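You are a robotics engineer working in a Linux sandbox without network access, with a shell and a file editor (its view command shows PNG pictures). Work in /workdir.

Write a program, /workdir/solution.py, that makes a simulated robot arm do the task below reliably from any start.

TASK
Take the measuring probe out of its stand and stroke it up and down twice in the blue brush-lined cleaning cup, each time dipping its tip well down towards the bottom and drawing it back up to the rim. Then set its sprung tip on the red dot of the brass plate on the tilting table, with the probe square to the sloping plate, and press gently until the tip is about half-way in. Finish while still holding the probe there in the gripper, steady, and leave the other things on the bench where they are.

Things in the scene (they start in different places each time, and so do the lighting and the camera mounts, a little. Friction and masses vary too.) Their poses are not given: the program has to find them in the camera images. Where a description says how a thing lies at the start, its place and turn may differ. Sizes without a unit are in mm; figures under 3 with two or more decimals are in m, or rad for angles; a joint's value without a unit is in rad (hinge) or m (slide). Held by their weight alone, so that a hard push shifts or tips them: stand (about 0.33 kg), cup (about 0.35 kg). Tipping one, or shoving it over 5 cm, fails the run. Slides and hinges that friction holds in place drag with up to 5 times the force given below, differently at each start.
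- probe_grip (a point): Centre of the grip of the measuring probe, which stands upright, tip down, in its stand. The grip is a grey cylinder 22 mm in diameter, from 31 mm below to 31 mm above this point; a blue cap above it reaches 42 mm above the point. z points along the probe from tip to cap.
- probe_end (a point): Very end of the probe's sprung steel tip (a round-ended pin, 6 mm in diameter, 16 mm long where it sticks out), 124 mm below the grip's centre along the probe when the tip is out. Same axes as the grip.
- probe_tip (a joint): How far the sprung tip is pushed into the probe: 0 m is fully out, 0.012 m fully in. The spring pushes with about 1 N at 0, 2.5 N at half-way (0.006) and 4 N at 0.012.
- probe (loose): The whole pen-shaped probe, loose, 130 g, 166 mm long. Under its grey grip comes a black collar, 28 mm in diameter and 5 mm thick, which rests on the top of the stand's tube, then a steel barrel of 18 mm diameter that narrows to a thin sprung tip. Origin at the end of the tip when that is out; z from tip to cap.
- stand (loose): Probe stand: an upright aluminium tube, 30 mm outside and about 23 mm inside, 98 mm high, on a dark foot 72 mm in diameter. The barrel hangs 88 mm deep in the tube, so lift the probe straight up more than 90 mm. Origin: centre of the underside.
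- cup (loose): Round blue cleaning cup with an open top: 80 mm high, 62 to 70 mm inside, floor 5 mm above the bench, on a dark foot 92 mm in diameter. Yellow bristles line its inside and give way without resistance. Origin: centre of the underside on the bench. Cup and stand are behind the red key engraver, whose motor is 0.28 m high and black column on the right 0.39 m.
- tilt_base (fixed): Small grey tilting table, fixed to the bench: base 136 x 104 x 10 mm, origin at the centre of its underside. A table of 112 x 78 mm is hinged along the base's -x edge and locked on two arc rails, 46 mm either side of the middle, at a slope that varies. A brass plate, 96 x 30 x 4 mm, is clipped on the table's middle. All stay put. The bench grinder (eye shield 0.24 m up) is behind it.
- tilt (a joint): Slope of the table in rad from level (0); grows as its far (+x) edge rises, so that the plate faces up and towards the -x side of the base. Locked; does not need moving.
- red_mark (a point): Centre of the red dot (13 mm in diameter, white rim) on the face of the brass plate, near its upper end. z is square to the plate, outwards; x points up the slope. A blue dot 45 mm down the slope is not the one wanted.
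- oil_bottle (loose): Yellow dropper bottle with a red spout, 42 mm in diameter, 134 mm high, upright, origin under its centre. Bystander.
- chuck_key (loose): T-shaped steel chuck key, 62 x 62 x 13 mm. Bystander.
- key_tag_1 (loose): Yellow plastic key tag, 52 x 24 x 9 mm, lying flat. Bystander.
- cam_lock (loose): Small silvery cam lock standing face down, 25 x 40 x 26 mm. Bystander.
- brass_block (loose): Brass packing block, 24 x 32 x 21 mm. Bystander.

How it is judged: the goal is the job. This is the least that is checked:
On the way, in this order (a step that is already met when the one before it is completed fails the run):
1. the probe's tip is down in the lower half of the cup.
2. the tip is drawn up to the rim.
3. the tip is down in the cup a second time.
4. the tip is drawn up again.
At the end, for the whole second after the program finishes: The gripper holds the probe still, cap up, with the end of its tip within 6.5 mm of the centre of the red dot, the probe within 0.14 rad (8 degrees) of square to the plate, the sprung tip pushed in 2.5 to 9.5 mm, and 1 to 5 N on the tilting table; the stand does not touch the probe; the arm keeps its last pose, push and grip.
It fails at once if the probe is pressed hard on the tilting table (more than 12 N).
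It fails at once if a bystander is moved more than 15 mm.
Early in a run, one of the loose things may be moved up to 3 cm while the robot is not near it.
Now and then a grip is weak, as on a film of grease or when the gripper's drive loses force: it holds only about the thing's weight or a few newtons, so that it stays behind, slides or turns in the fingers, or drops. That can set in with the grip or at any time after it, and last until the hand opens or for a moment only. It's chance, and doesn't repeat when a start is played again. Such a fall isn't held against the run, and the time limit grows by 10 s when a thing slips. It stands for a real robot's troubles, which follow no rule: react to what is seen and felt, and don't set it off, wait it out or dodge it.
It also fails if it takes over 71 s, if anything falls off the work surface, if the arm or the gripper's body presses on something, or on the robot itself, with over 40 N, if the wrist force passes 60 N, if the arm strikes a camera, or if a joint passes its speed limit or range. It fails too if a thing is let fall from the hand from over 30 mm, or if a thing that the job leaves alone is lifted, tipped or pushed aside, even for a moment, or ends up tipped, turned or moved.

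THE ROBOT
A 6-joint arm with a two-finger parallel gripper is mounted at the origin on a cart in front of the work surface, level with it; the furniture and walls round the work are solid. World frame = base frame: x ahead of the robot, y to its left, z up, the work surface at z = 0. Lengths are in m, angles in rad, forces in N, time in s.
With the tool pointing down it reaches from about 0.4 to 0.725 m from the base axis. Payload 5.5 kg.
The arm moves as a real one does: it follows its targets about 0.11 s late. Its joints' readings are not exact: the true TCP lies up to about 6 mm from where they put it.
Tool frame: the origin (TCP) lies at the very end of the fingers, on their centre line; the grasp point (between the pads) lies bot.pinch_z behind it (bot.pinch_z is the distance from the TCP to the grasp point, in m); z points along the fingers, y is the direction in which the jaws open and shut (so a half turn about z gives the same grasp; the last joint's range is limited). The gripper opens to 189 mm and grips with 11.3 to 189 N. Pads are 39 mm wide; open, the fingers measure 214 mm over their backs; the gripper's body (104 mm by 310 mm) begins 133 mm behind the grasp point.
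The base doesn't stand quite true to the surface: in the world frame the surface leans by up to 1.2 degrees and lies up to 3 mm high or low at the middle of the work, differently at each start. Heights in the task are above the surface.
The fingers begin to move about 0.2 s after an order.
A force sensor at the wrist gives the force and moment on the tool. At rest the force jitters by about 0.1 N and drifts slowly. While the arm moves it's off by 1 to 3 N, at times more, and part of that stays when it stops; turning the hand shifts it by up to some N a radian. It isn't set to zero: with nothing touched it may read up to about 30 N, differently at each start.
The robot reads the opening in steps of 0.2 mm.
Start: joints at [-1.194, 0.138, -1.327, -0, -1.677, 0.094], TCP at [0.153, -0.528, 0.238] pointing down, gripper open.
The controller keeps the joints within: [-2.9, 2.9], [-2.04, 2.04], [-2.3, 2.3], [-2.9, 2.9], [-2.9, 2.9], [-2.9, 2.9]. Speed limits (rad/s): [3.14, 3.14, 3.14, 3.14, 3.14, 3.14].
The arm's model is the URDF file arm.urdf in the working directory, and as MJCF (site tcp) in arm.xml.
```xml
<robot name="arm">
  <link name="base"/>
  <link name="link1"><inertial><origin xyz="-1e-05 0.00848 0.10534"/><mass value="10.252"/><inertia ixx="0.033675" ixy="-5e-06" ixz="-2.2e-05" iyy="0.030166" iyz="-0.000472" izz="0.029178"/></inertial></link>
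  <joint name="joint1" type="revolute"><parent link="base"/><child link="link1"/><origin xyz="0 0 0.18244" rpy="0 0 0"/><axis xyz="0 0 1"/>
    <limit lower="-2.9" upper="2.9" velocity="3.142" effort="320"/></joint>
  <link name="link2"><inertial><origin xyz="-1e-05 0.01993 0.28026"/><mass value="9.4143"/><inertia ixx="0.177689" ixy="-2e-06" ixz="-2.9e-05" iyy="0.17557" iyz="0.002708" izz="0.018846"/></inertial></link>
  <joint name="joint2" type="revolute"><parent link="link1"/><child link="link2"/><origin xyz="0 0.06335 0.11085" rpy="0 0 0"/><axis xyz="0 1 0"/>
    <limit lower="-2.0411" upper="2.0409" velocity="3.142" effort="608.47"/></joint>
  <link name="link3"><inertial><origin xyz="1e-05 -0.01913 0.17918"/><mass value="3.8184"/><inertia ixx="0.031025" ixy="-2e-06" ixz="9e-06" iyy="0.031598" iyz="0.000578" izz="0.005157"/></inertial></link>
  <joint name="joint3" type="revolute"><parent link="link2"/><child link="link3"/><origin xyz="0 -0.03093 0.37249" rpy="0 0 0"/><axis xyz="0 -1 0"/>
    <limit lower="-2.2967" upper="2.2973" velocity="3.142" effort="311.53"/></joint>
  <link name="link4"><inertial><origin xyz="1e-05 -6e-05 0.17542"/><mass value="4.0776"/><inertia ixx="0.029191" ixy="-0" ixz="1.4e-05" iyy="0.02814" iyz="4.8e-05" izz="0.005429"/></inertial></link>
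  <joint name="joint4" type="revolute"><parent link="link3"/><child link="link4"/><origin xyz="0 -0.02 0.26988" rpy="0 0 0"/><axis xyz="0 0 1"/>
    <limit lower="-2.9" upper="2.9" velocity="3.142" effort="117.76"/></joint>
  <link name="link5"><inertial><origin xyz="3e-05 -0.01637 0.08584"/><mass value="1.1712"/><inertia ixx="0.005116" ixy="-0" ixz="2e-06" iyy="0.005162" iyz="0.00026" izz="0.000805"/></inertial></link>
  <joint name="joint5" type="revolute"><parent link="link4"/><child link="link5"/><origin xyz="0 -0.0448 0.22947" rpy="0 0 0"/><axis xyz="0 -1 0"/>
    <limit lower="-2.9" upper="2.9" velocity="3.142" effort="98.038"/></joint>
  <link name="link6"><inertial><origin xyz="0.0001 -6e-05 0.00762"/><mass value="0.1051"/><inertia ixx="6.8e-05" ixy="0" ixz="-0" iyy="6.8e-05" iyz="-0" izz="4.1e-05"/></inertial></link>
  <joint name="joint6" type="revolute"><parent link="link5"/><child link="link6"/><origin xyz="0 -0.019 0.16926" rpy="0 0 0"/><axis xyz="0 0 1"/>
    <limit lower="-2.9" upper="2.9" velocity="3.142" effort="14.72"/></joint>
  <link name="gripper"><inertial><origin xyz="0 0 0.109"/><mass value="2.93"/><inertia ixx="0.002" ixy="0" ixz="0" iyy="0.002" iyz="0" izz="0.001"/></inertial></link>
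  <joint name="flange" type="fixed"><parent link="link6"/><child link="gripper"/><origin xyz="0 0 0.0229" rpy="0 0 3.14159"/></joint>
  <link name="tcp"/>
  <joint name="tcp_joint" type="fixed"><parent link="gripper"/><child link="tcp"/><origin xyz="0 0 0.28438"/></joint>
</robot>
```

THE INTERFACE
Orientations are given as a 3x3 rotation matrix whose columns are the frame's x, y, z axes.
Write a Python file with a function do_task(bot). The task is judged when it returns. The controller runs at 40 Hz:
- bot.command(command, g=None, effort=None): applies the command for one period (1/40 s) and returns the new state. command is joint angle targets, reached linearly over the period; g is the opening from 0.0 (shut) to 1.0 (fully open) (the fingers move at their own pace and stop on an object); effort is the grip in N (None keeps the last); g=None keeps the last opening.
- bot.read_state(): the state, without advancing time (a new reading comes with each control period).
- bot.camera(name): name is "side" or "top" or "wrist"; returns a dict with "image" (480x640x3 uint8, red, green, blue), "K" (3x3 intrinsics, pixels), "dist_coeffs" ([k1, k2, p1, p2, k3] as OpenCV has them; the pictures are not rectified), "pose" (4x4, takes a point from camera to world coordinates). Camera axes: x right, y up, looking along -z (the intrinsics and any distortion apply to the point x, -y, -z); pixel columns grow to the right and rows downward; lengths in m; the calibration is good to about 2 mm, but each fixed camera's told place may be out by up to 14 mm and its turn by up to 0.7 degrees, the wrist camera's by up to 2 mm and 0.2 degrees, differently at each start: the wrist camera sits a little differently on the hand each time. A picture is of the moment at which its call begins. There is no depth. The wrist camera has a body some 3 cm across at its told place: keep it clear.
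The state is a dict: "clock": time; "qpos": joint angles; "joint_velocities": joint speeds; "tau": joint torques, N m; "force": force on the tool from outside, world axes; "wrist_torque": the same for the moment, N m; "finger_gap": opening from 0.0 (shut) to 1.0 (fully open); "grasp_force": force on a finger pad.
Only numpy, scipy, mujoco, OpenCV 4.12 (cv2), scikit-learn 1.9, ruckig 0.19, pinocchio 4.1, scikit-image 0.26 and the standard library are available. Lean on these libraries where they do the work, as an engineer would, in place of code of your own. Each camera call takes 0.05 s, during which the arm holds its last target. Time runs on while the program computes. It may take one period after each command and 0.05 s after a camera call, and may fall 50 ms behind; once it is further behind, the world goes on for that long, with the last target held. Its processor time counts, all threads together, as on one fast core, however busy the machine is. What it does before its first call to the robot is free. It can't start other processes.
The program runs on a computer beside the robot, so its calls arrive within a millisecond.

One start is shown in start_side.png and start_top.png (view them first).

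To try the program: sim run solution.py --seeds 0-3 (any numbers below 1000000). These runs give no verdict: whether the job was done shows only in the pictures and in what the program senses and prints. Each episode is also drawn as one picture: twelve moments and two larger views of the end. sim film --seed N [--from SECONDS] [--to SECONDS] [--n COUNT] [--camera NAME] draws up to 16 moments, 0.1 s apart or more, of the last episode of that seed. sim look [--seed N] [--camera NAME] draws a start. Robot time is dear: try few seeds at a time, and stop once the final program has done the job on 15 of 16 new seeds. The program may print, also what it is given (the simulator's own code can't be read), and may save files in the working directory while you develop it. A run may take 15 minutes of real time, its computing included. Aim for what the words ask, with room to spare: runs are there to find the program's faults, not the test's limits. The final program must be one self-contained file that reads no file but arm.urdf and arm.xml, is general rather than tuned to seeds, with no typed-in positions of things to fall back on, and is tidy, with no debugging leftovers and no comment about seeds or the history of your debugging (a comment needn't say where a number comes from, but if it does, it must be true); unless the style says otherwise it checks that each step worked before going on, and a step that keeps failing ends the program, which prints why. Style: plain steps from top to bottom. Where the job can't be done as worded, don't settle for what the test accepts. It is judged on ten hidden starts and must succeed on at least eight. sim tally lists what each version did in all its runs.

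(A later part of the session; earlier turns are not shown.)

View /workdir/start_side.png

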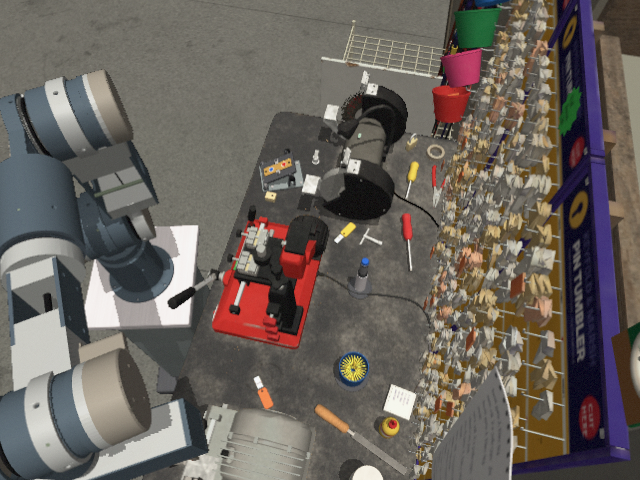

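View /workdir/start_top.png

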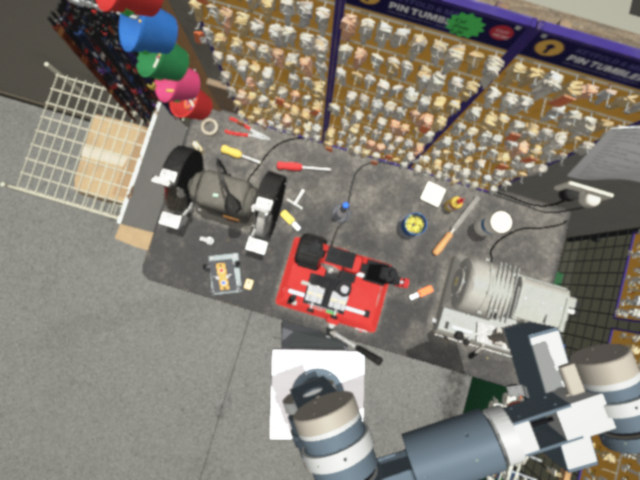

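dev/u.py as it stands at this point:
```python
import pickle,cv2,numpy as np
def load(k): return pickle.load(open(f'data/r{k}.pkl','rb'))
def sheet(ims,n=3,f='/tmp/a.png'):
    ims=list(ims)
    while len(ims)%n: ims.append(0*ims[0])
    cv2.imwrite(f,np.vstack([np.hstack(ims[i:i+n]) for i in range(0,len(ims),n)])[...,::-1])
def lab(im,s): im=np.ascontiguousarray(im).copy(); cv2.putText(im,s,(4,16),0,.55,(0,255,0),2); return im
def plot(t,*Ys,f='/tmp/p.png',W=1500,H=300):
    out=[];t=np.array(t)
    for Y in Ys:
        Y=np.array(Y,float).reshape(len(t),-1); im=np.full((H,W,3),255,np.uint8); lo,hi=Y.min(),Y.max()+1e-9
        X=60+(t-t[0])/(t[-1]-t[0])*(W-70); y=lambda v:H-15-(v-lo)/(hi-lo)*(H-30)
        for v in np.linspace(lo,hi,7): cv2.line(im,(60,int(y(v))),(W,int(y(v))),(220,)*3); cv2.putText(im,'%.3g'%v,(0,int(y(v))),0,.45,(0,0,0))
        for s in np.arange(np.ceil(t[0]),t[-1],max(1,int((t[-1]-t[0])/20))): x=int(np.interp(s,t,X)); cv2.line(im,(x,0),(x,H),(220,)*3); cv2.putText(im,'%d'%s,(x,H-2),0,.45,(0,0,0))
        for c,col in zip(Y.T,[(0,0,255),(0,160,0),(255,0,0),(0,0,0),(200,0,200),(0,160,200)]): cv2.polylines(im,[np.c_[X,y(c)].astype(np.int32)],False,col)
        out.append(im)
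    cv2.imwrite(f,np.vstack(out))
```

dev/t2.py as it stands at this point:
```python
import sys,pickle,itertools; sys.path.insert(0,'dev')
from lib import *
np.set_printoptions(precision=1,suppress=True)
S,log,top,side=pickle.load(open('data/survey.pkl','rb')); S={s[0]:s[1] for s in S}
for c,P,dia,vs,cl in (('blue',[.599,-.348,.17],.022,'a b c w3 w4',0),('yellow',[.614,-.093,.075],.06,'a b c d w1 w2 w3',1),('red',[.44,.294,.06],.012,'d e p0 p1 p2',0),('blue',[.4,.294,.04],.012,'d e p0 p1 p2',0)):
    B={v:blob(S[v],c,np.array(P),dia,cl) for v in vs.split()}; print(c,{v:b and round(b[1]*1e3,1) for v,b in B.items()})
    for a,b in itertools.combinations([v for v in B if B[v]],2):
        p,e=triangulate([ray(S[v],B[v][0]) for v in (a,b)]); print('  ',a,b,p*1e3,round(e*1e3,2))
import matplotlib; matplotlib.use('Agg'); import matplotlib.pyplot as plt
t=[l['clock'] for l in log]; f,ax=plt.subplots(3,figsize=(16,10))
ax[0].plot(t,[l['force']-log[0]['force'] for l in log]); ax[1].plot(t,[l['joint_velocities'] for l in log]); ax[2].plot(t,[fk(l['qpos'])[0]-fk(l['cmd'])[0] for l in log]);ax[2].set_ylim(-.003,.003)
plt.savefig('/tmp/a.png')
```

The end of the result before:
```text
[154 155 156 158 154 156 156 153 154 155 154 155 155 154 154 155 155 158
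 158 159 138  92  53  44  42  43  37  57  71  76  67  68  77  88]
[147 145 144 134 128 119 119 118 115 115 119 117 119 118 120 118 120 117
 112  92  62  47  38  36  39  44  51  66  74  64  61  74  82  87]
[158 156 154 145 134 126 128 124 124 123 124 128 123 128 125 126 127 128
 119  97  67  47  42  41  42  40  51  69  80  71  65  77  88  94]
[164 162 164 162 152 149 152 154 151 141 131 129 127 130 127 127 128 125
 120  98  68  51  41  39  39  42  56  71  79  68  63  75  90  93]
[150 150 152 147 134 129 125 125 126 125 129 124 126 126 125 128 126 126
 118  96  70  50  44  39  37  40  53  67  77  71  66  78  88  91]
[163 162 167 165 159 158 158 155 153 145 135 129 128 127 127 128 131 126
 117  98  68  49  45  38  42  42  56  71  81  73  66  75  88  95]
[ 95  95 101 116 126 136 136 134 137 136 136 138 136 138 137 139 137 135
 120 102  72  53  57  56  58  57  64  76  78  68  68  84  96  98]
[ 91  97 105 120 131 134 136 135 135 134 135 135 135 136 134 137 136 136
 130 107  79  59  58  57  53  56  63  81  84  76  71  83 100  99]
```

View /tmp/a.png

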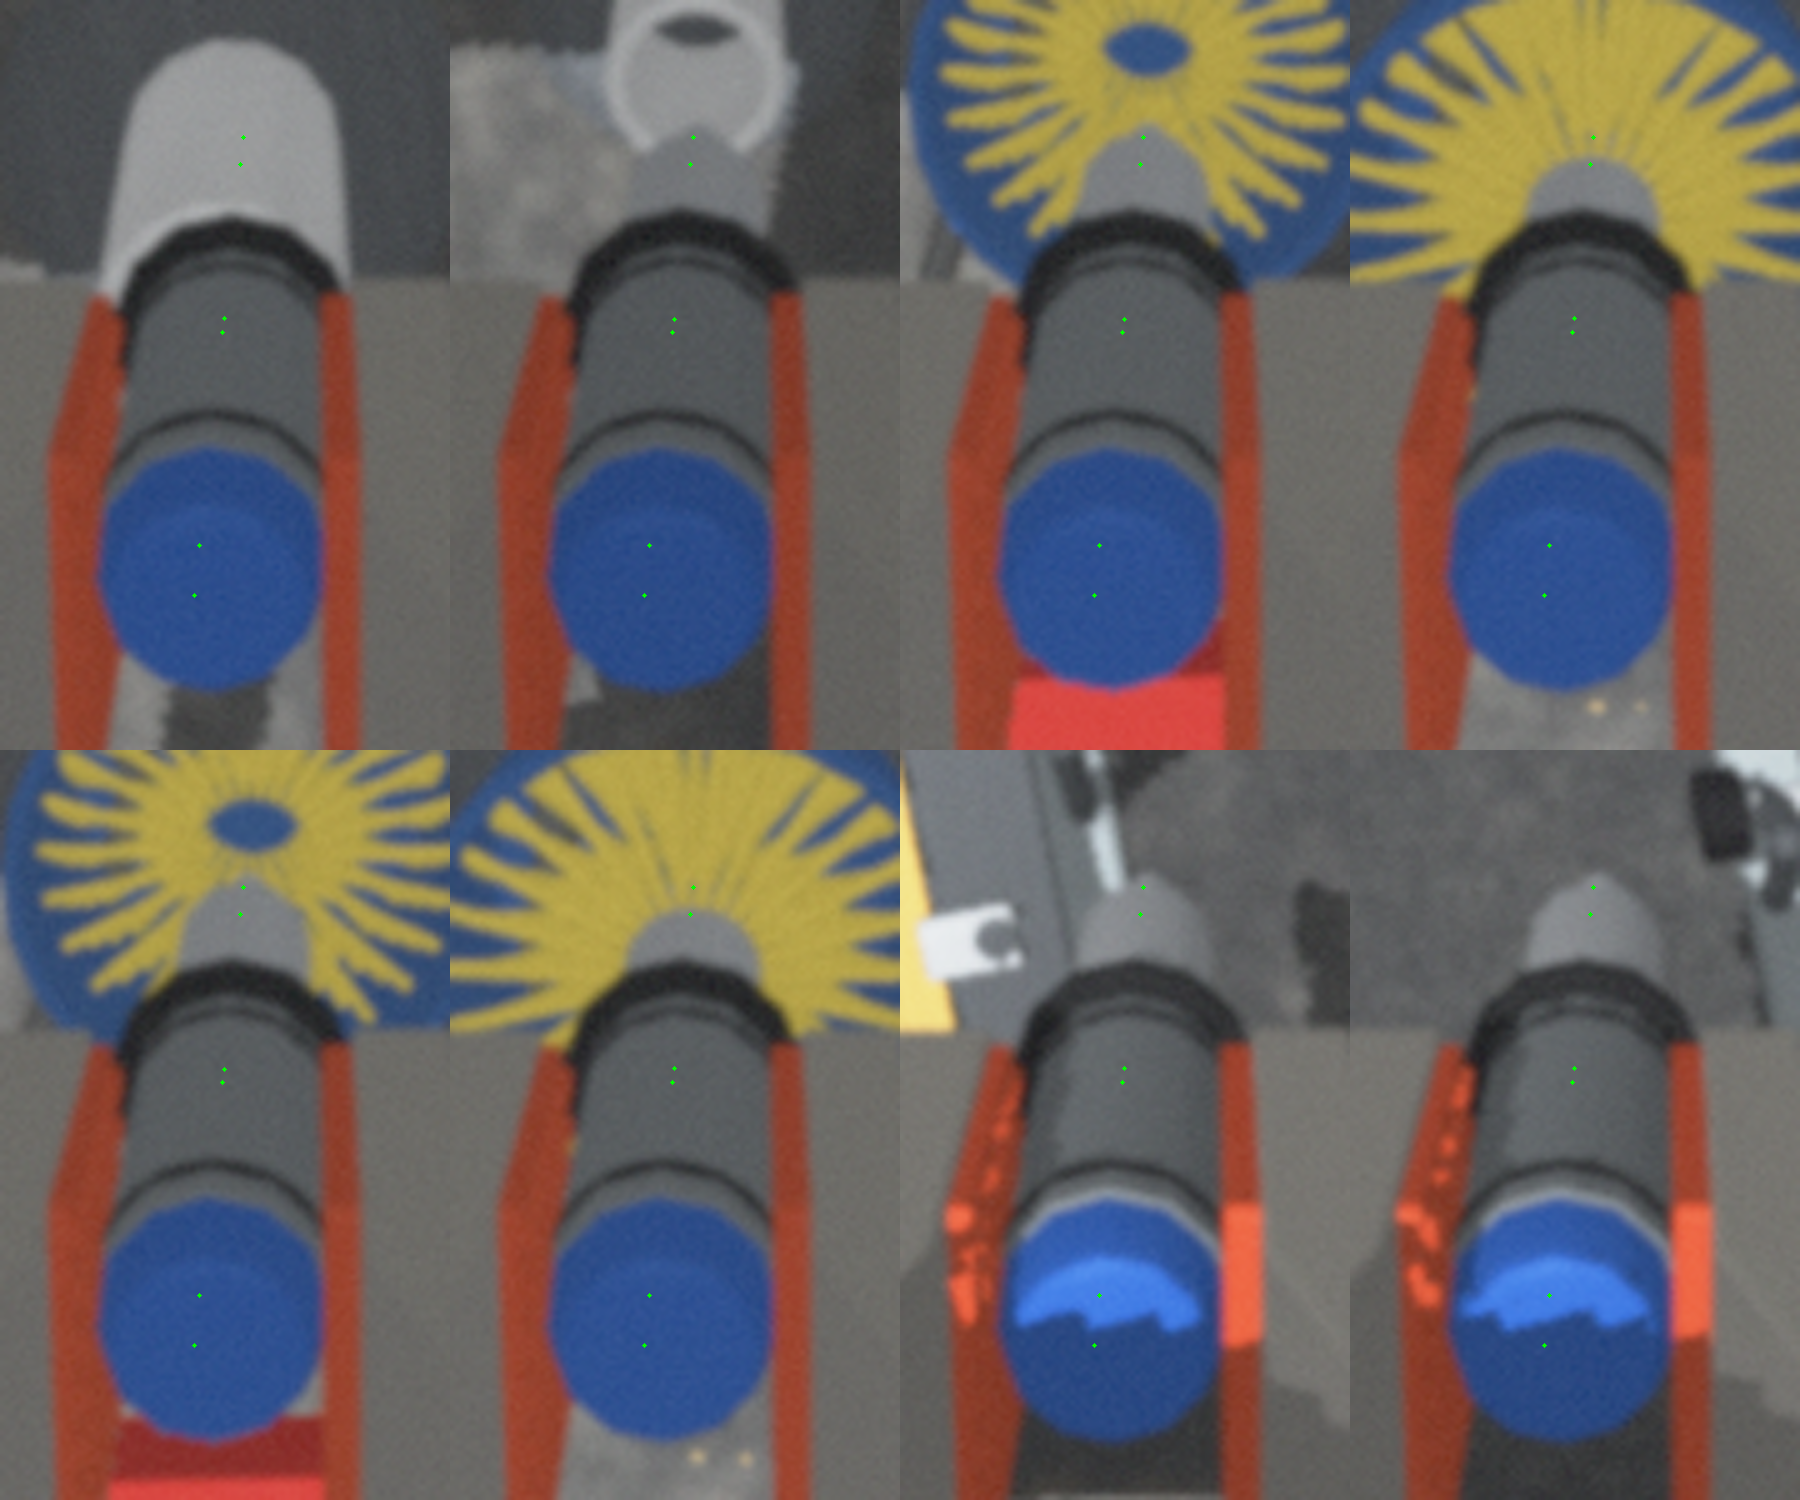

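```bash
cd /workdir; cat > solution.py <<'E'
"""Clean the measuring probe in the brush cup, then press its tip on the red dot.

The fixed cameras say roughly where things are, the wrist camera measures them
and watches the probe in the fingers, and the force sensor sets the final press.
Units are metres, radians, newtons and seconds.
"""
from collections import namedtuple

import cv2
import mujoco
import numpy as np
from scipy.optimize import least_squares

cv2.setNumThreads(1)

DT = 1 / 40
UP = np.array([0.0, 0.0, 1.0])
TRIES = 3

# The probe: distances are along it, from the end of the tip.
COLLAR_AT, COLLAR_RADIUS = 0.088, 0.014
GRIP_AT, GRIP_RADIUS = 0.124, 0.011
CAP_AT, CAP_RADIUS, CAP_LENGTH = 0.1605, 0.0098, 0.011
HOLD_AT = 0.139                  # high on the grip, so the hand's body clears the machines
TIP_IN_STAND = 0.010             # height of the tip while the probe hangs in its stand
SPRING_PRELOAD, SPRING_RATE, HALF_WAY = 1.0, 250.0, 0.006

# The cup and the plate.
CUP_HEIGHT, CUP_RIM_RADIUS, CUP_BASE_RADIUS = 0.080, 0.038, 0.034
DIP_HEIGHT, DRAW_HEIGHT = 0.018, 0.086
DOT_RADIUS, DOT_SPACING = 0.0055, 0.045

# The hand.
FULL_GAP, PICK_GAP, EMPTY_GAP = 0.189, 0.046, 0.010
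GRIP_FORCE = 60.0
BUMP_FORCE = 20.0
CAMERA_HEIGHT = 0.24             # of the wrist camera above the fingertips
HAND_LENGTH, UPRIGHT_REACH = 0.45, 0.705

# Stand and cup are in an aisle between the engraver and the wall. An upright
# hand clears both while its fingertips are this far behind the engraver.
AISLE_NEAR, AISLE_FAR = 0.08, 0.17
AISLE_HEIGHT = 0.165             # lowest point of hand or probe when moving along the aisle
CROSS_HEIGHT = 0.33              # the same when crossing the engraver's low, left end


class StepFailed(Exception):
    """A step did not have the result it should have."""


class ProbeLost(StepFailed):
    """The probe is no longer properly in the fingers."""


# ---------------------------------------------------------------- geometry

def unit(v):
    return v / np.linalg.norm(v)


def frame(z, x):
    """Rotation with the given z axis and its x axis as near as possible to x."""
    y = unit(np.cross(z, x))
    return np.column_stack([np.cross(y, unit(z)), y, unit(z)])


def rotation(rotvec):
    return cv2.Rodrigues(np.asarray(rotvec, float))[0]


def rotation_between(R0, R1):
    return cv2.Rodrigues(R1 @ R0.T)[0].ravel()


def circle(radius, axis, offset=0.0):
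    """Points of a circle around an axis through the origin."""
    a = np.linspace(0, 2 * np.pi, 48, endpoint=False)
    local = np.column_stack([radius * np.cos(a), radius * np.sin(a), np.full_like(a, offset)])
    return local @ frame(axis, np.eye(3)[np.abs(axis).argmin()]).T


# ---------------------------------------------------------------- the arm

class Arm:
    """Cartesian moves, the gripper and the wrist's senses."""

    def __init__(self, bot):
        self.bot = bot
        self.model = mujoco.MjModel.from_xml_path("arm.xml")
        self.data = mujoco.MjData(self.model)
        self.state = bot.read_state()
        self.target = np.array(self.state["qpos"])
        self.rest_force = np.array(self.state["force"])
        self.holding = False

    def fk(self, q):
        self.data.qpos[:] = q
        mujoco.mj_kinematics(self.model, self.data)
        return self.data.site_xpos[0].copy(), self.data.site_xmat[0].reshape(3, 3).copy()

    def ik(self, p, R, q):
        J = np.zeros((6, 6))
        low, high = self.model.jnt_range.T
        for _ in range(40):
            p0, R0 = self.fk(q)
            error = np.r_[p - p0, rotation_between(R0, R)]
            if np.linalg.norm(error) < 2e-5:
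                return q
            mujoco.mj_comPos(self.model, self.data)
            mujoco.mj_jacSite(self.model, self.data, J[:3], J[3:], 0)
            dq = J.T @ np.linalg.solve(J @ J.T + 1e-6 * np.eye(6), error)
            q = np.clip(q + dq / max(1.0, np.abs(dq).max() / 0.3), low + 0.02, high - 0.02)
        raise StepFailed(f"the arm cannot reach {np.round(p, 3)}")

    def pose(self):
        """Where the hand is, by the joints' readings."""
        return self.fk(self.state["qpos"])

    def gap(self):
        return self.state["finger_gap"] * FULL_GAP

    def step(self, q=None, **gripper):
        if q is not None:
            self.target = q
        self.state = self.bot.command(self.target, **gripper)
        if self.holding and self.gap() < EMPTY_GAP:
            raise ProbeLost("the probe slipped out of the fingers")

    def wait(self, seconds):
        """Stay still; returns the mean force on the hand meanwhile."""
        forces = []
        for _ in range(round(seconds / DT)):
            self.step()
            forces.append(self.state["force"])
        return np.mean(forces, axis=0)

    def move(self, *poses, speed=0.35):
        """Go through (position, rotation) poses in straight lines with rounded corners."""
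        p0, R0 = p, R = self.fk(self.target)
        legs, start = [], 0.0
        for p1, R1 in poses:
            shift, turn = p1 - p, rotation_between(R, R1)
            length = np.linalg.norm(shift)
            duration = max(0.3, 1.5 * length / speed, 2 * np.sqrt(length), 1.5 * np.linalg.norm(turn))
            legs.append((start, duration, shift, turn))
            start += 0.65 * duration
            p, R = p1, R1
        force = self.state["force"]
        for t in np.arange(DT, max(leg[0] + leg[1] for leg in legs) + DT, DT):
            p, R = p0, R0
            for start, duration, shift, turn in legs:
                u = min(max((t - start) / duration, 0.0), 1.0)
                u = u ** 3 * (10 - 15 * u + 6 * u ** 2)
                p, R = p + u * shift, rotation(u * turn) @ R
            q = self.ik(p, R, self.target)
            periods = int(np.abs(q - self.target).max() / (2.2 * DT)) + 1
            for part in np.linspace(self.target, q, periods + 1)[1:]:
                self.step(part)
            if np.linalg.norm(self.state["force"] - force) > BUMP_FORCE:
                self.target = np.array(self.state["qpos"])
                raise StepFailed("the hand bumped into something")

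    def open(self, gap):
        self.holding = False
        self.step(g=gap / FULL_GAP)

    def close(self):
        self.step(g=0.0, effort=GRIP_FORCE)
        self.wait(0.7)
        self.holding = True

    def look(self):
        """A wrist picture, taken once the arm has settled."""
        self.wait(0.3)
        return self.bot.camera("wrist")


# ---------------------------------------------------------------- camera model

def project(view, points):
    T = view["pose"]
    p = (np.reshape(points, (-1, 3)) - T[:3, 3]) @ T[:3, :3] * [1, -1, -1]
    xy = p[:, :2] / p[:, 2:]
    r2 = (xy ** 2).sum(axis=1, keepdims=True)
    k1, k2, _, _, k3 = view["dist_coeffs"]
    return xy * (1 + r2 * (k1 + r2 * (k2 + r2 * k3))) * np.diag(view["K"])[:2] + view["K"][:2, 2]


def colours_at(view, points):
    """Red, green and blue of the picture at a 2-D array of world points."""
    uv = project(view, points).reshape(*points.shape[:2], 2).astype(np.float32)
    return cv2.split(cv2.remap(view["image"].astype(np.float32), uv, None, cv2.INTER_LINEAR))


def is_blue(r, g, b):
    return (b > 1.6 * r + 4) & (b > 1.2 * g + 4)


def is_red(r, g, b):
    return (r > 1.7 * g + 8) & (r > 1.7 * b + 8)


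def is_cup(r, g, b):
    return (b > 1.35 * r + 4) & (b > 1.15 * g + 4)


# ---------------------------------------------------------------- rough search, fixed cameras

CELL = 0.003
GRID_X, GRID_Y = np.meshgrid(np.arange(0.15, 0.8, CELL), np.arange(-0.65, 0.65, CELL), indexing="ij")


def plan_view(view, height):
    """The picture redrawn as a map of the level plane at this height."""
    return colours_at(view, np.dstack([GRID_X, GRID_Y, np.full_like(GRID_X, height)]))


def ring(inner, outer):
    n = int(outer / CELL)
    distance = CELL * np.hypot(*np.mgrid[-n:n + 1, -n:n + 1])
    return ((distance >= inner) & (distance <= outer)).astype(np.uint8)


def ring_mean(values, inner, outer):
    kernel = ring(inner, outer).astype(np.float32)
    return cv2.filter2D(values, -1, kernel / kernel.sum())


def cap_score(r, g, b):
    """A small bright blue spot on its own."""
    blue = np.clip(np.minimum(b - r, 3 * (g - r)), 0, None)
    return ring_mean(blue, 0, 0.007) - 2 * ring_mean(blue, 0.02, 0.03)


def cup_score(r, g, b):
    """Yellow inside a blue ring."""
    yellow = ring_mean(np.minimum(r, g) - b, 0.006, 0.024)
    return np.minimum(yellow, 4 * ring_mean(np.clip(b - r, 0, None), 0.031, 0.04))


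def red_dot_score(r, g, b):
    """A red spot on brass with a blue spot on brass nearby."""
    brass = 3 * ring_mean(np.minimum(r, g) - b, 0.009, 0.014)
    red, blue = (np.minimum(ring_mean(c, 0, 0.004) - ring_mean(c, 0.009, 0.014), brass)
                 for c in (2 * (r - g), b - r))
    return np.minimum(red, cv2.dilate(blue, ring(0.033, 0.055)))


def spot(name, score, height, top, side):
    """The place that scores best in both fixed cameras, good to about 3 cm."""
    from_top = score(*plan_view(top, height))
    from_side = cv2.dilate(score(*plan_view(side, height)), ring(0, 0.045))
    both = np.minimum(from_top, from_side) + 0.1 * from_top
    best = np.unravel_index(both.argmax(), both.shape)
    if both[best] < 45:
        raise StepFailed(f"the fixed cameras do not show the {name}")
    return np.array([GRID_X[best], GRID_Y[best], height])


class Aisle:
    """Bench coordinates taken from the engraver's red base.

    'Depth' runs from the base's back edge towards the wall, and 'along' runs
    to the left from the middle of that edge.
    """

    def __init__(self, top):
        red = is_red(*plan_view(top, 0.03)).astype(np.uint8)
        red = cv2.morphologyEx(red, cv2.MORPH_CLOSE, ring(0, 0.01))
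        contours = cv2.findContours(red, cv2.RETR_EXTERNAL, cv2.CHAIN_APPROX_NONE)[0]
        base = max(map(cv2.convexHull, contours), key=cv2.contourArea)
        box = cv2.boxPoints(cv2.minAreaRect(base))[:, ::-1] * CELL + [GRID_X[0, 0], GRID_Y[0, 0]]
        short, long = sorted(np.diff(box[:3], axis=0), key=np.linalg.norm)
        if not 0.18 < np.linalg.norm(short) < 0.32:
            raise StepFailed("the top camera does not show the engraver's base")
        short = short * np.sign(short @ box.mean(axis=0))
        self.back = np.r_[unit(short), 0.0]
        self.left = np.cross(UP, self.back)
        self.origin = np.r_[box.mean(axis=0) + short / 2, 0.0]
        self.half_length = np.linalg.norm(long) / 2

    def refine(self, view):
        """Correct the back edge from a wrist picture that shows it."""
        depths = np.arange(-0.05, 0.05, 0.001)
        alongs = np.linspace(-0.8, 0.8, 40) * self.half_length
        points = self.origin + depths[:, None, None] * self.back + alongs[:, None] * self.left
        red = is_red(*colours_at(view, points)).mean(axis=1)
        if red.max() < 0.3:
            raise StepFailed("the wrist camera does not show the engraver's back edge")
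        self.origin = self.origin + depths[red > 0.6 * red.max()].max() * self.back

    def depth(self, p):
        return (p - self.origin) @ self.back

    def along(self, p):
        return (p - self.origin) @ self.left

    def point(self, along, height, depth=0.11):
        return self.origin + depth * self.back + along * self.left + height * UP

    def hand(self, lean=0.0):
        """Hand pointing down, jaws along the aisle, its top leaning towards the robot by this much."""
        return frame(np.sin(lean) * self.back - np.cos(lean) * UP, self.back)

    def lean_at(self, p, wanted=0.0):
        """The lean nearest to the wanted one that fits in the aisle and reaches a point."""
        least = max((self.depth(p) - AISLE_FAR) / CAMERA_HEIGHT,
                    (np.hypot(*p[:2]) - UPRIGHT_REACH) / HAND_LENGTH)
        most = (self.depth(p) - AISLE_NEAR) / CAMERA_HEIGHT
        return max(least, min(wanted, most))


# ---------------------------------------------------------------- measuring, wrist camera

ANGLES = np.linspace(0, 2 * np.pi, 24, endpoint=False)
DIRECTIONS = np.array([np.cos(ANGLES), np.sin(ANGLES)])

# A thing's colour, and points of its outline relative to the point to be measured.
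Shape = namedtuple("Shape", "name colour points")
CUP = Shape("cup", is_cup, np.vstack([circle(CUP_RIM_RADIUS, UP, CUP_HEIGHT),
                                      circle(CUP_BASE_RADIUS, UP, 0.005)]))


def cap_shape(axis):
    ends = [circle(CAP_RADIUS, axis, end * CAP_LENGTH / 2) for end in (-1, 1)]
    return Shape("probe's cap", is_blue, np.vstack(ends))


def extent(pixels):
    """How far a set of pixels reaches in each of the directions."""
    return (pixels @ DIRECTIONS).max(axis=0)


def find_outline(view, shape, guess, within):
    """Extent of the patch of the right colour and size that lies nearest to the guess."""
    expected = project(view, guess + shape.points)
    margin = within * view["K"][0, 0] / np.linalg.norm(guess - view["pose"][:3, 3])
    low = np.clip(expected.min(axis=0) - margin - 5, 0, [638, 478]).astype(int)
    high = np.clip(expected.max(axis=0) + margin + 5, 2, [640, 480]).astype(int)
    crop = cv2.GaussianBlur(view["image"][low[1]:high[1], low[0]:high[0]].astype(np.float32), (0, 0), 0.6)
    mask = shape.colour(*cv2.split(cv2.resize(crop, None, fx=3, fy=3))).astype(np.uint8)
    wanted, found = extent(expected), []
    for contour in cv2.findContours(mask, cv2.RETR_EXTERNAL, cv2.CHAIN_APPROX_SIMPLE)[0]:
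        seen = extent((contour[:, 0] - 1) / 3 + low)
        widths = (seen + np.roll(seen, 12)) / (wanted + np.roll(wanted, 12))
        if 0.55 < widths.min() and widths.max() < 1.4:
            found.append(seen)
    if not found:
        raise StepFailed(f"the wrist camera does not show the {shape.name}")
    return min(found, key=lambda seen: np.abs(seen - wanted).mean())


def locate(views, shape, guess, within=0.045, plane=None):
    """Fit a shape's position to its outline in the pictures.

    If the normal of a plane is given, the position stays in that plane through the guess.
    """
    outlines = [find_outline(view, shape, guess, within) for view in views]
    free = np.eye(3) if plane is None else frame(plane, np.array([1.0, 0, 0]))[:, :2]

    def misfit(shift):
        points = guess + free @ shift + shape.points
        return np.concatenate([extent(project(v, points)) - seen for v, seen in zip(views, outlines)])

    shift = np.zeros(free.shape[1])
    for loss in ("soft_l1", "cauchy"):
        shift = least_squares(misfit, shift, loss=loss, x_scale=0.001, ftol=1e-4).x
    if np.median(np.abs(misfit(shift))) > 2.0:
        raise StepFailed(f"the outline of the {shape.name} does not fit")
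    return guess + free @ shift


def collar_contrast(view, cap, axis):
    """How much darker the collar's place is than the barrel below and the grip above it."""
    R = frame(axis, view["pose"][:3, 3] - cap)
    a = np.linspace(-0.6, 0.6, 13)
    outwards = np.cos(a)[:, None] * R[:, 0] + np.sin(a)[:, None] * R[:, 1]
    arcs = [(COLLAR_AT, COLLAR_RADIUS + d) for d in (0.0012, 0.0005, -0.0005, -0.0014, -0.0024)]
    arcs += [(GRIP_AT + d, GRIP_RADIUS) for d in (-0.01, 0.0, 0.01)]
    points = np.array([cap + (at - CAP_AT) * axis + radius * outwards for at, radius in arcs])
    light = np.log(np.max(colours_at(view, points), axis=0) + 10).mean(axis=1)
    barrel, collar, grip = light[:2].mean(), light[2:5].mean(), light[5:].mean()
    return barrel - collar + 0.5 * (grip - collar) - 2 * np.ptp(light[5:])


class Probe(namedtuple("Probe", "tip axis")):
    """The held probe in the hand's frame: the end of its tip and the direction from tip to cap."""

    def hand_pose(self, tip, R):
        """The pose that puts the tip at a world point with the hand turned as R."""
        return tip - R @ self.tip, R

    def pitch(self):
        """The lean that the hand needs for the probe to stand upright."""
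        return np.arctan2(self.axis[0], -self.axis[2])


def see_probe(arm, view, last):
    """Measure how the probe sits in the fingers, from its cap and its collar."""
    p, R = arm.pose()
    cap, axis = p + R @ (last.tip + CAP_AT * last.axis), R @ last.axis
    try:
        for span, count in ((0.6, 121), (0.03, 31)):
            cap = locate([view], cap_shape(axis), cap, within=0.025)
            axes = [rotation(turn * R[:, 1]) @ axis for turn in np.linspace(-span, span, count)]
            contrasts = [collar_contrast(view, cap, candidate) for candidate in axes]
            axis = axes[np.argmax(contrasts)]
    except StepFailed as error:
        raise ProbeLost(str(error)) from None
    if max(contrasts) < 0.3:
        raise ProbeLost("the wrist camera does not show the probe's collar")
    probe = Probe(R.T @ (cap - CAP_AT * axis - p), R.T @ axis)
    print(f"  probe t={arm.state['clock']:.1f} tip={probe.tip * 1000} pitch={np.degrees(probe.pitch()):.1f} c={max(contrasts):.2f}")  # DEV
    return probe


# ---------------------------------------------------------------- the steps

Mark = namedtuple("Mark", "point normal upslope")


def retry(step, *args):
    """Run a step until it works, a few times at most."""
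    for tries_left in reversed(range(TRIES)):
        try:
            return step(*args)
        except StepFailed as error:
            if isinstance(error, ProbeLost) or not tries_left:
                raise
            print(f"{step.__name__}: {error}; trying again")


def enter_aisle(arm, aisle):
    """Rise, go round the engraver's tall column and check where the aisle is."""
    p, R = arm.pose()
    arm.move((p + 0.17 * UP, R),
             (aisle.point(-aisle.half_length - 0.12, 0.38, depth=0.07), aisle.hand()),
             (aisle.point(-aisle.half_length / 2, 0.32), aisle.hand()), speed=0.5)
    aisle.refine(arm.look())


def measure_in_aisle(arm, aisle, shape, guess):
    """Locate a thing from two places: abreast of it and nearer the middle of the aisle."""
    along = aisle.along(guess)
    stops = [along, along - np.copysign(0.12, along)]
    views = []
    for stop in sorted(stops, key=lambda s: abs(s - aisle.along(arm.pose()[0]))):
        arm.move((aisle.point(stop, 0.32), aisle.hand()))
        views.append(arm.look())
    found = locate(views, shape, guess, within=0.06)
    if abs(found[2] - guess[2]) > 0.025:
        raise StepFailed(f"the {shape.name} is not at the height it should be")
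    return found


def crossing(aisle, dot, drop):
    """Hand poses from the aisle to above the plate, for a load reaching 'drop' below the fingers."""
    R, height = aisle.hand(0.3), CROSS_HEIGHT + drop
    return [(aisle.point(aisle.half_length - 0.03, height), R),
            (aisle.point(aisle.along(dot) - 0.05, height, depth=aisle.depth(dot) - 0.02), R)]


def measure_plate(arm, aisle, guess):
    """Locate the red and the blue dot; the line between them gives the slope."""
    R = aisle.hand(0.35)
    views = []
    for sideways in (0.06, -0.06):
        arm.move((guess + R @ [-0.02, sideways, -0.19], R))
        views.append(arm.look())
    disc = circle(DOT_RADIUS, -R[:, 2])
    red = locate(views, Shape("red dot", is_red, disc), guess)
    blue = locate(views, Shape("blue dot", is_blue, disc), red - DOT_SPACING * R[:, 0])
    upslope = unit(red - blue)
    print("  plate", red, np.linalg.norm(red - blue), np.degrees([np.arcsin(upslope[2]), np.arctan2(upslope[1], upslope[0])]))  # DEV
    if abs(np.linalg.norm(red - blue) - DOT_SPACING) > 0.003:
        raise StepFailed("the two dots are not the right distance apart")
    return Mark(red, unit(UP - upslope[2] * upslope), upslope)


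def take_from_stand(arm, aisle, guess):
    """Grip the probe from above and lift it straight out."""
    arm.open(FULL_GAP)
    cap = retry(measure_in_aisle, arm, aisle, cap_shape(UP), guess)
    R = aisle.hand(aisle.lean_at(cap))
    to_grasp = (HOLD_AT - CAP_AT) * UP + arm.bot.pinch_z * R[:, 2]
    arm.open(PICK_GAP)
    arm.move((cap + to_grasp + 0.13 * UP, R))
    arm.move((cap + to_grasp + 0.06 * UP, R))
    print("  cap", cap, aisle.depth(cap), aisle.along(cap), aisle.lean_at(cap))  # DEV
    cap = locate([arm.look()], cap_shape(UP), cap, plane=UP)
    print("  cap", cap)  # DEV
    arm.move((cap + to_grasp, R), speed=0.12)
    arm.wait(0.15)
    arm.close()
    arm.move((cap + to_grasp + (AISLE_HEIGHT - TIP_IN_STAND) * UP, R), speed=0.15)
    return see_probe(arm, arm.look(), Probe(R.T @ (-CAP_AT * UP - to_grasp), R.T @ UP))


def bring_to_cup(arm, aisle, probe, cup):
    """Carry the probe above the cup and check where the cup is now."""
    R = aisle.hand(aisle.lean_at(cup, probe.pitch()))
    arm.move(probe.hand_pose(cup + AISLE_HEIGHT * UP, R))
    view = arm.look()
    probe = see_probe(arm, view, probe)
    return probe, locate([view], CUP, cup, plane=UP)


def stroke(arm, aisle, probe, cup):
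    """Dip the tip towards the bottom of the cup and draw it back up to the rim."""
    R = aisle.hand(aisle.lean_at(cup, probe.pitch()))
    centred = cup - 0.03 * (R @ probe.axis) * [1, 1, 0]
    arm.move(probe.hand_pose(centred + (CUP_HEIGHT + 0.02) * UP, R))
    arm.move(probe.hand_pose(centred + DIP_HEIGHT * UP, R), speed=0.12)
    arm.wait(0.2)
    arm.move(probe.hand_pose(centred + DRAW_HEIGHT * UP, R), speed=0.12)
    return see_probe(arm, arm.look(), probe)


def square_to(mark, probe):
    """The hand's rotation that stands the probe square to the plate."""
    return frame(mark.normal, mark.upslope) @ frame(probe.axis, np.array([1.0, 0, 0])).T


def press_on_mark(arm, probe, mark):
    """Aim from close by, feel for the plate and push the tip half-way in."""
    R = square_to(mark, probe)
    arm.move(probe.hand_pose(mark.point + 0.06 * mark.normal, R), speed=0.3)
    view = arm.look()
    probe = see_probe(arm, view, probe)
    dot = locate([view], Shape("red dot", is_red, circle(DOT_RADIUS, mark.normal)), mark.point, 0.015, mark.normal)
    print("  dot", dot, (dot - mark.point) * 1000)  # DEV
    R = square_to(mark, probe)
    arm.move(probe.hand_pose(dot + 0.01 * mark.normal, R), speed=0.1)
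    arm.wait(0.4)
    zero = arm.wait(0.4)
    print("  press at", arm.state["clock"], mark.normal)  # DEV
    for d in np.arange(0.01, -0.006, -0.006 * DT):
        arm.step(arm.ik(*probe.hand_pose(dot + d * mark.normal, R), arm.target))
    arm.wait(0.4)
    print("  force", (arm.wait(0.4) - zero) @ mark.normal)  # DEV
    see_probe(arm, arm.look(), probe)


def do_job(bot):
    arm = Arm(bot)

    # Find everything roughly with the fixed cameras.
    top, side = bot.camera("top"), bot.camera("side")
    aisle = Aisle(top)
    cap = spot("probe", cap_score, TIP_IN_STAND + CAP_AT, top, side)
    cup = spot("cup", cup_score, CUP_HEIGHT, top, side) - CUP_HEIGHT * UP
    dot = spot("red dot", red_dot_score, 0.06, top, side)

    # Measure the cup and the plate while the empty hand leaves the view free.
    enter_aisle(arm, aisle)
    print("  edge", aisle.origin @ aisle.back, aisle.origin @ aisle.left, aisle.half_length)  # DEV
    cup = retry(measure_in_aisle, arm, aisle, CUP, cup)
    print("  cup", cup, aisle.depth(cup), aisle.along(cup))  # DEV
    arm.move(*crossing(aisle, dot, 0.02), speed=0.45)
    mark = retry(measure_plate, arm, aisle, dot)
    arm.move(*reversed(crossing(aisle, dot, 0.02)), speed=0.45)

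    # Take the probe and stroke it twice in the cup.
    probe = take_from_stand(arm, aisle, cap)
    probe, cup = bring_to_cup(arm, aisle, probe, cup)
    print("  cup", cup)  # DEV
    for _ in range(2):
        probe = stroke(arm, aisle, probe, cup)

    # Carry it over to the plate and press it on the red dot.
    R = arm.pose()[1]
    arm.move(probe.hand_pose(cup + AISLE_HEIGHT * UP, R),
             probe.hand_pose(aisle.point(aisle.along(cup), AISLE_HEIGHT + 0.06), aisle.hand(0.1)),
             *crossing(aisle, mark.point, probe.tip[2]), speed=0.4)
    press_on_mark(arm, probe, mark)


def do_task(bot):
    try:
        do_job(bot)
    except StepFailed as error:
        print(f"Stopped: {error}.")
    else:
        print("Done: the probe is cleaned and held on the red dot.")
E
cat > dev/t3.py <<'E'
import sys,pickle; sys.path[:0]=['.','dev']
from solution import *
from u import load
np.set_printoptions(precision=4,suppress=True)
S={s[0]:s[1] for s in pickle.load(open('data/survey.pkl','rb'))[0]}
log,P=load(45202)
def cal(views,mk,x0,g):
    O=[find_outline(v,mk(x0),g,.04) for v in views]
    f=lambda x:np.concatenate([extent(project(v,x[:3]+mk(x[3:]).points))-o for v,o in zip(views,O)])
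    r=least_squares(f,np.r_[g,x0],loss='soft_l1',x_scale=.001); print(r.x,np.median(np.abs(r.fun)))
mk=lambda x:Shape('c',is_cup,np.vstack([circle(x[0],UP,.08),circle(x[1],UP,.005)]))
for vs in ([S[k] for k in 'bcd'],[S[k] for k in 'abcd'],[P[2][2],P[3][2]],[P[2][2],P[3][2],P[9][2],P[11][2]]): cal(vs,mk,[.038,.034],np.array([.607,-.104,0]))
mk=lambda x:Shape('c',is_blue,np.vstack([circle(x[0],UP,.0055),circle(x[0],UP,-.0055)]))
for vs in ([P[4][2],P[5][2]],[P[i][2] for i in (4,5,6,7)]): cal(vs,mk,[.01],np.array([.593,-.344,.165]))
class B:
    def read_state(s): return log[0]
a=Arm(B())
import time
for i in (8,9,11,13,16,18,19):
    a.state=P[i][1]; t=time.time()
    see_probe(a,P[i][2],Probe(np.array([0,0,.1275]),np.array([0,0,-1.])))
print(time.time()-t)
A=Aisle(P[0][2]); print(A.origin@A.back,A.half_length)
for i in (2,3,4,5): A=Aisle(P[0][2]); A.refine(P[i][2]);print(A.origin@A.back)
E
python dev/t3.py
```

```text
[ 0.6068 -0.104   0.0001  0.0385  0.0338] 0.2673787800918319
[ 0.6071 -0.104   0.0023  0.0383  0.0338] 0.28366034588095346
[ 0.6068 -0.1045 -0.0018  0.0381  0.0338] 0.2831511553047221
[ 0.6076 -0.1048  0.0007  0.0379  0.0336] 0.4752625753949786
[ 0.593  -0.3446  0.1635  0.0098] 0.3340018084917631
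[ 0.5929 -0.3452  0.1632  0.0096] 0.6694628620515459
  probe t=11.4 tip=[ -6.058    0.8511 138.7838] pitch=0.6 c=1.23
  probe t=13.3 tip=[ -3.7902   0.9845 137.4292] pitch=-0.1 c=1.06
  probe t=15.2 tip=[ -4.9537   0.6642 143.4803] pitch=-0.5 c=1.04
  probe t=18.0 tip=[ -4.4962   0.7834 142.0702] pitch=-0.5 c=1.09
  probe t=20.5 tip=[ -4.7052   0.7551 141.8165] pitch=-0.3 c=1.11
  probe t=23.5 tip=[ -3.3163   0.8808 138.1237] pitch=-0.5 c=0.79
  probe t=24.6 tip=[ -3.4517   0.8801 138.5216] pitch=-0.5 c=0.80
0.05067706108093262
0.5065857431954538 0.17925549906912838
0.48658574319545383
0.48658574319545383
0.48958574319545384
0.4885857431954538
```

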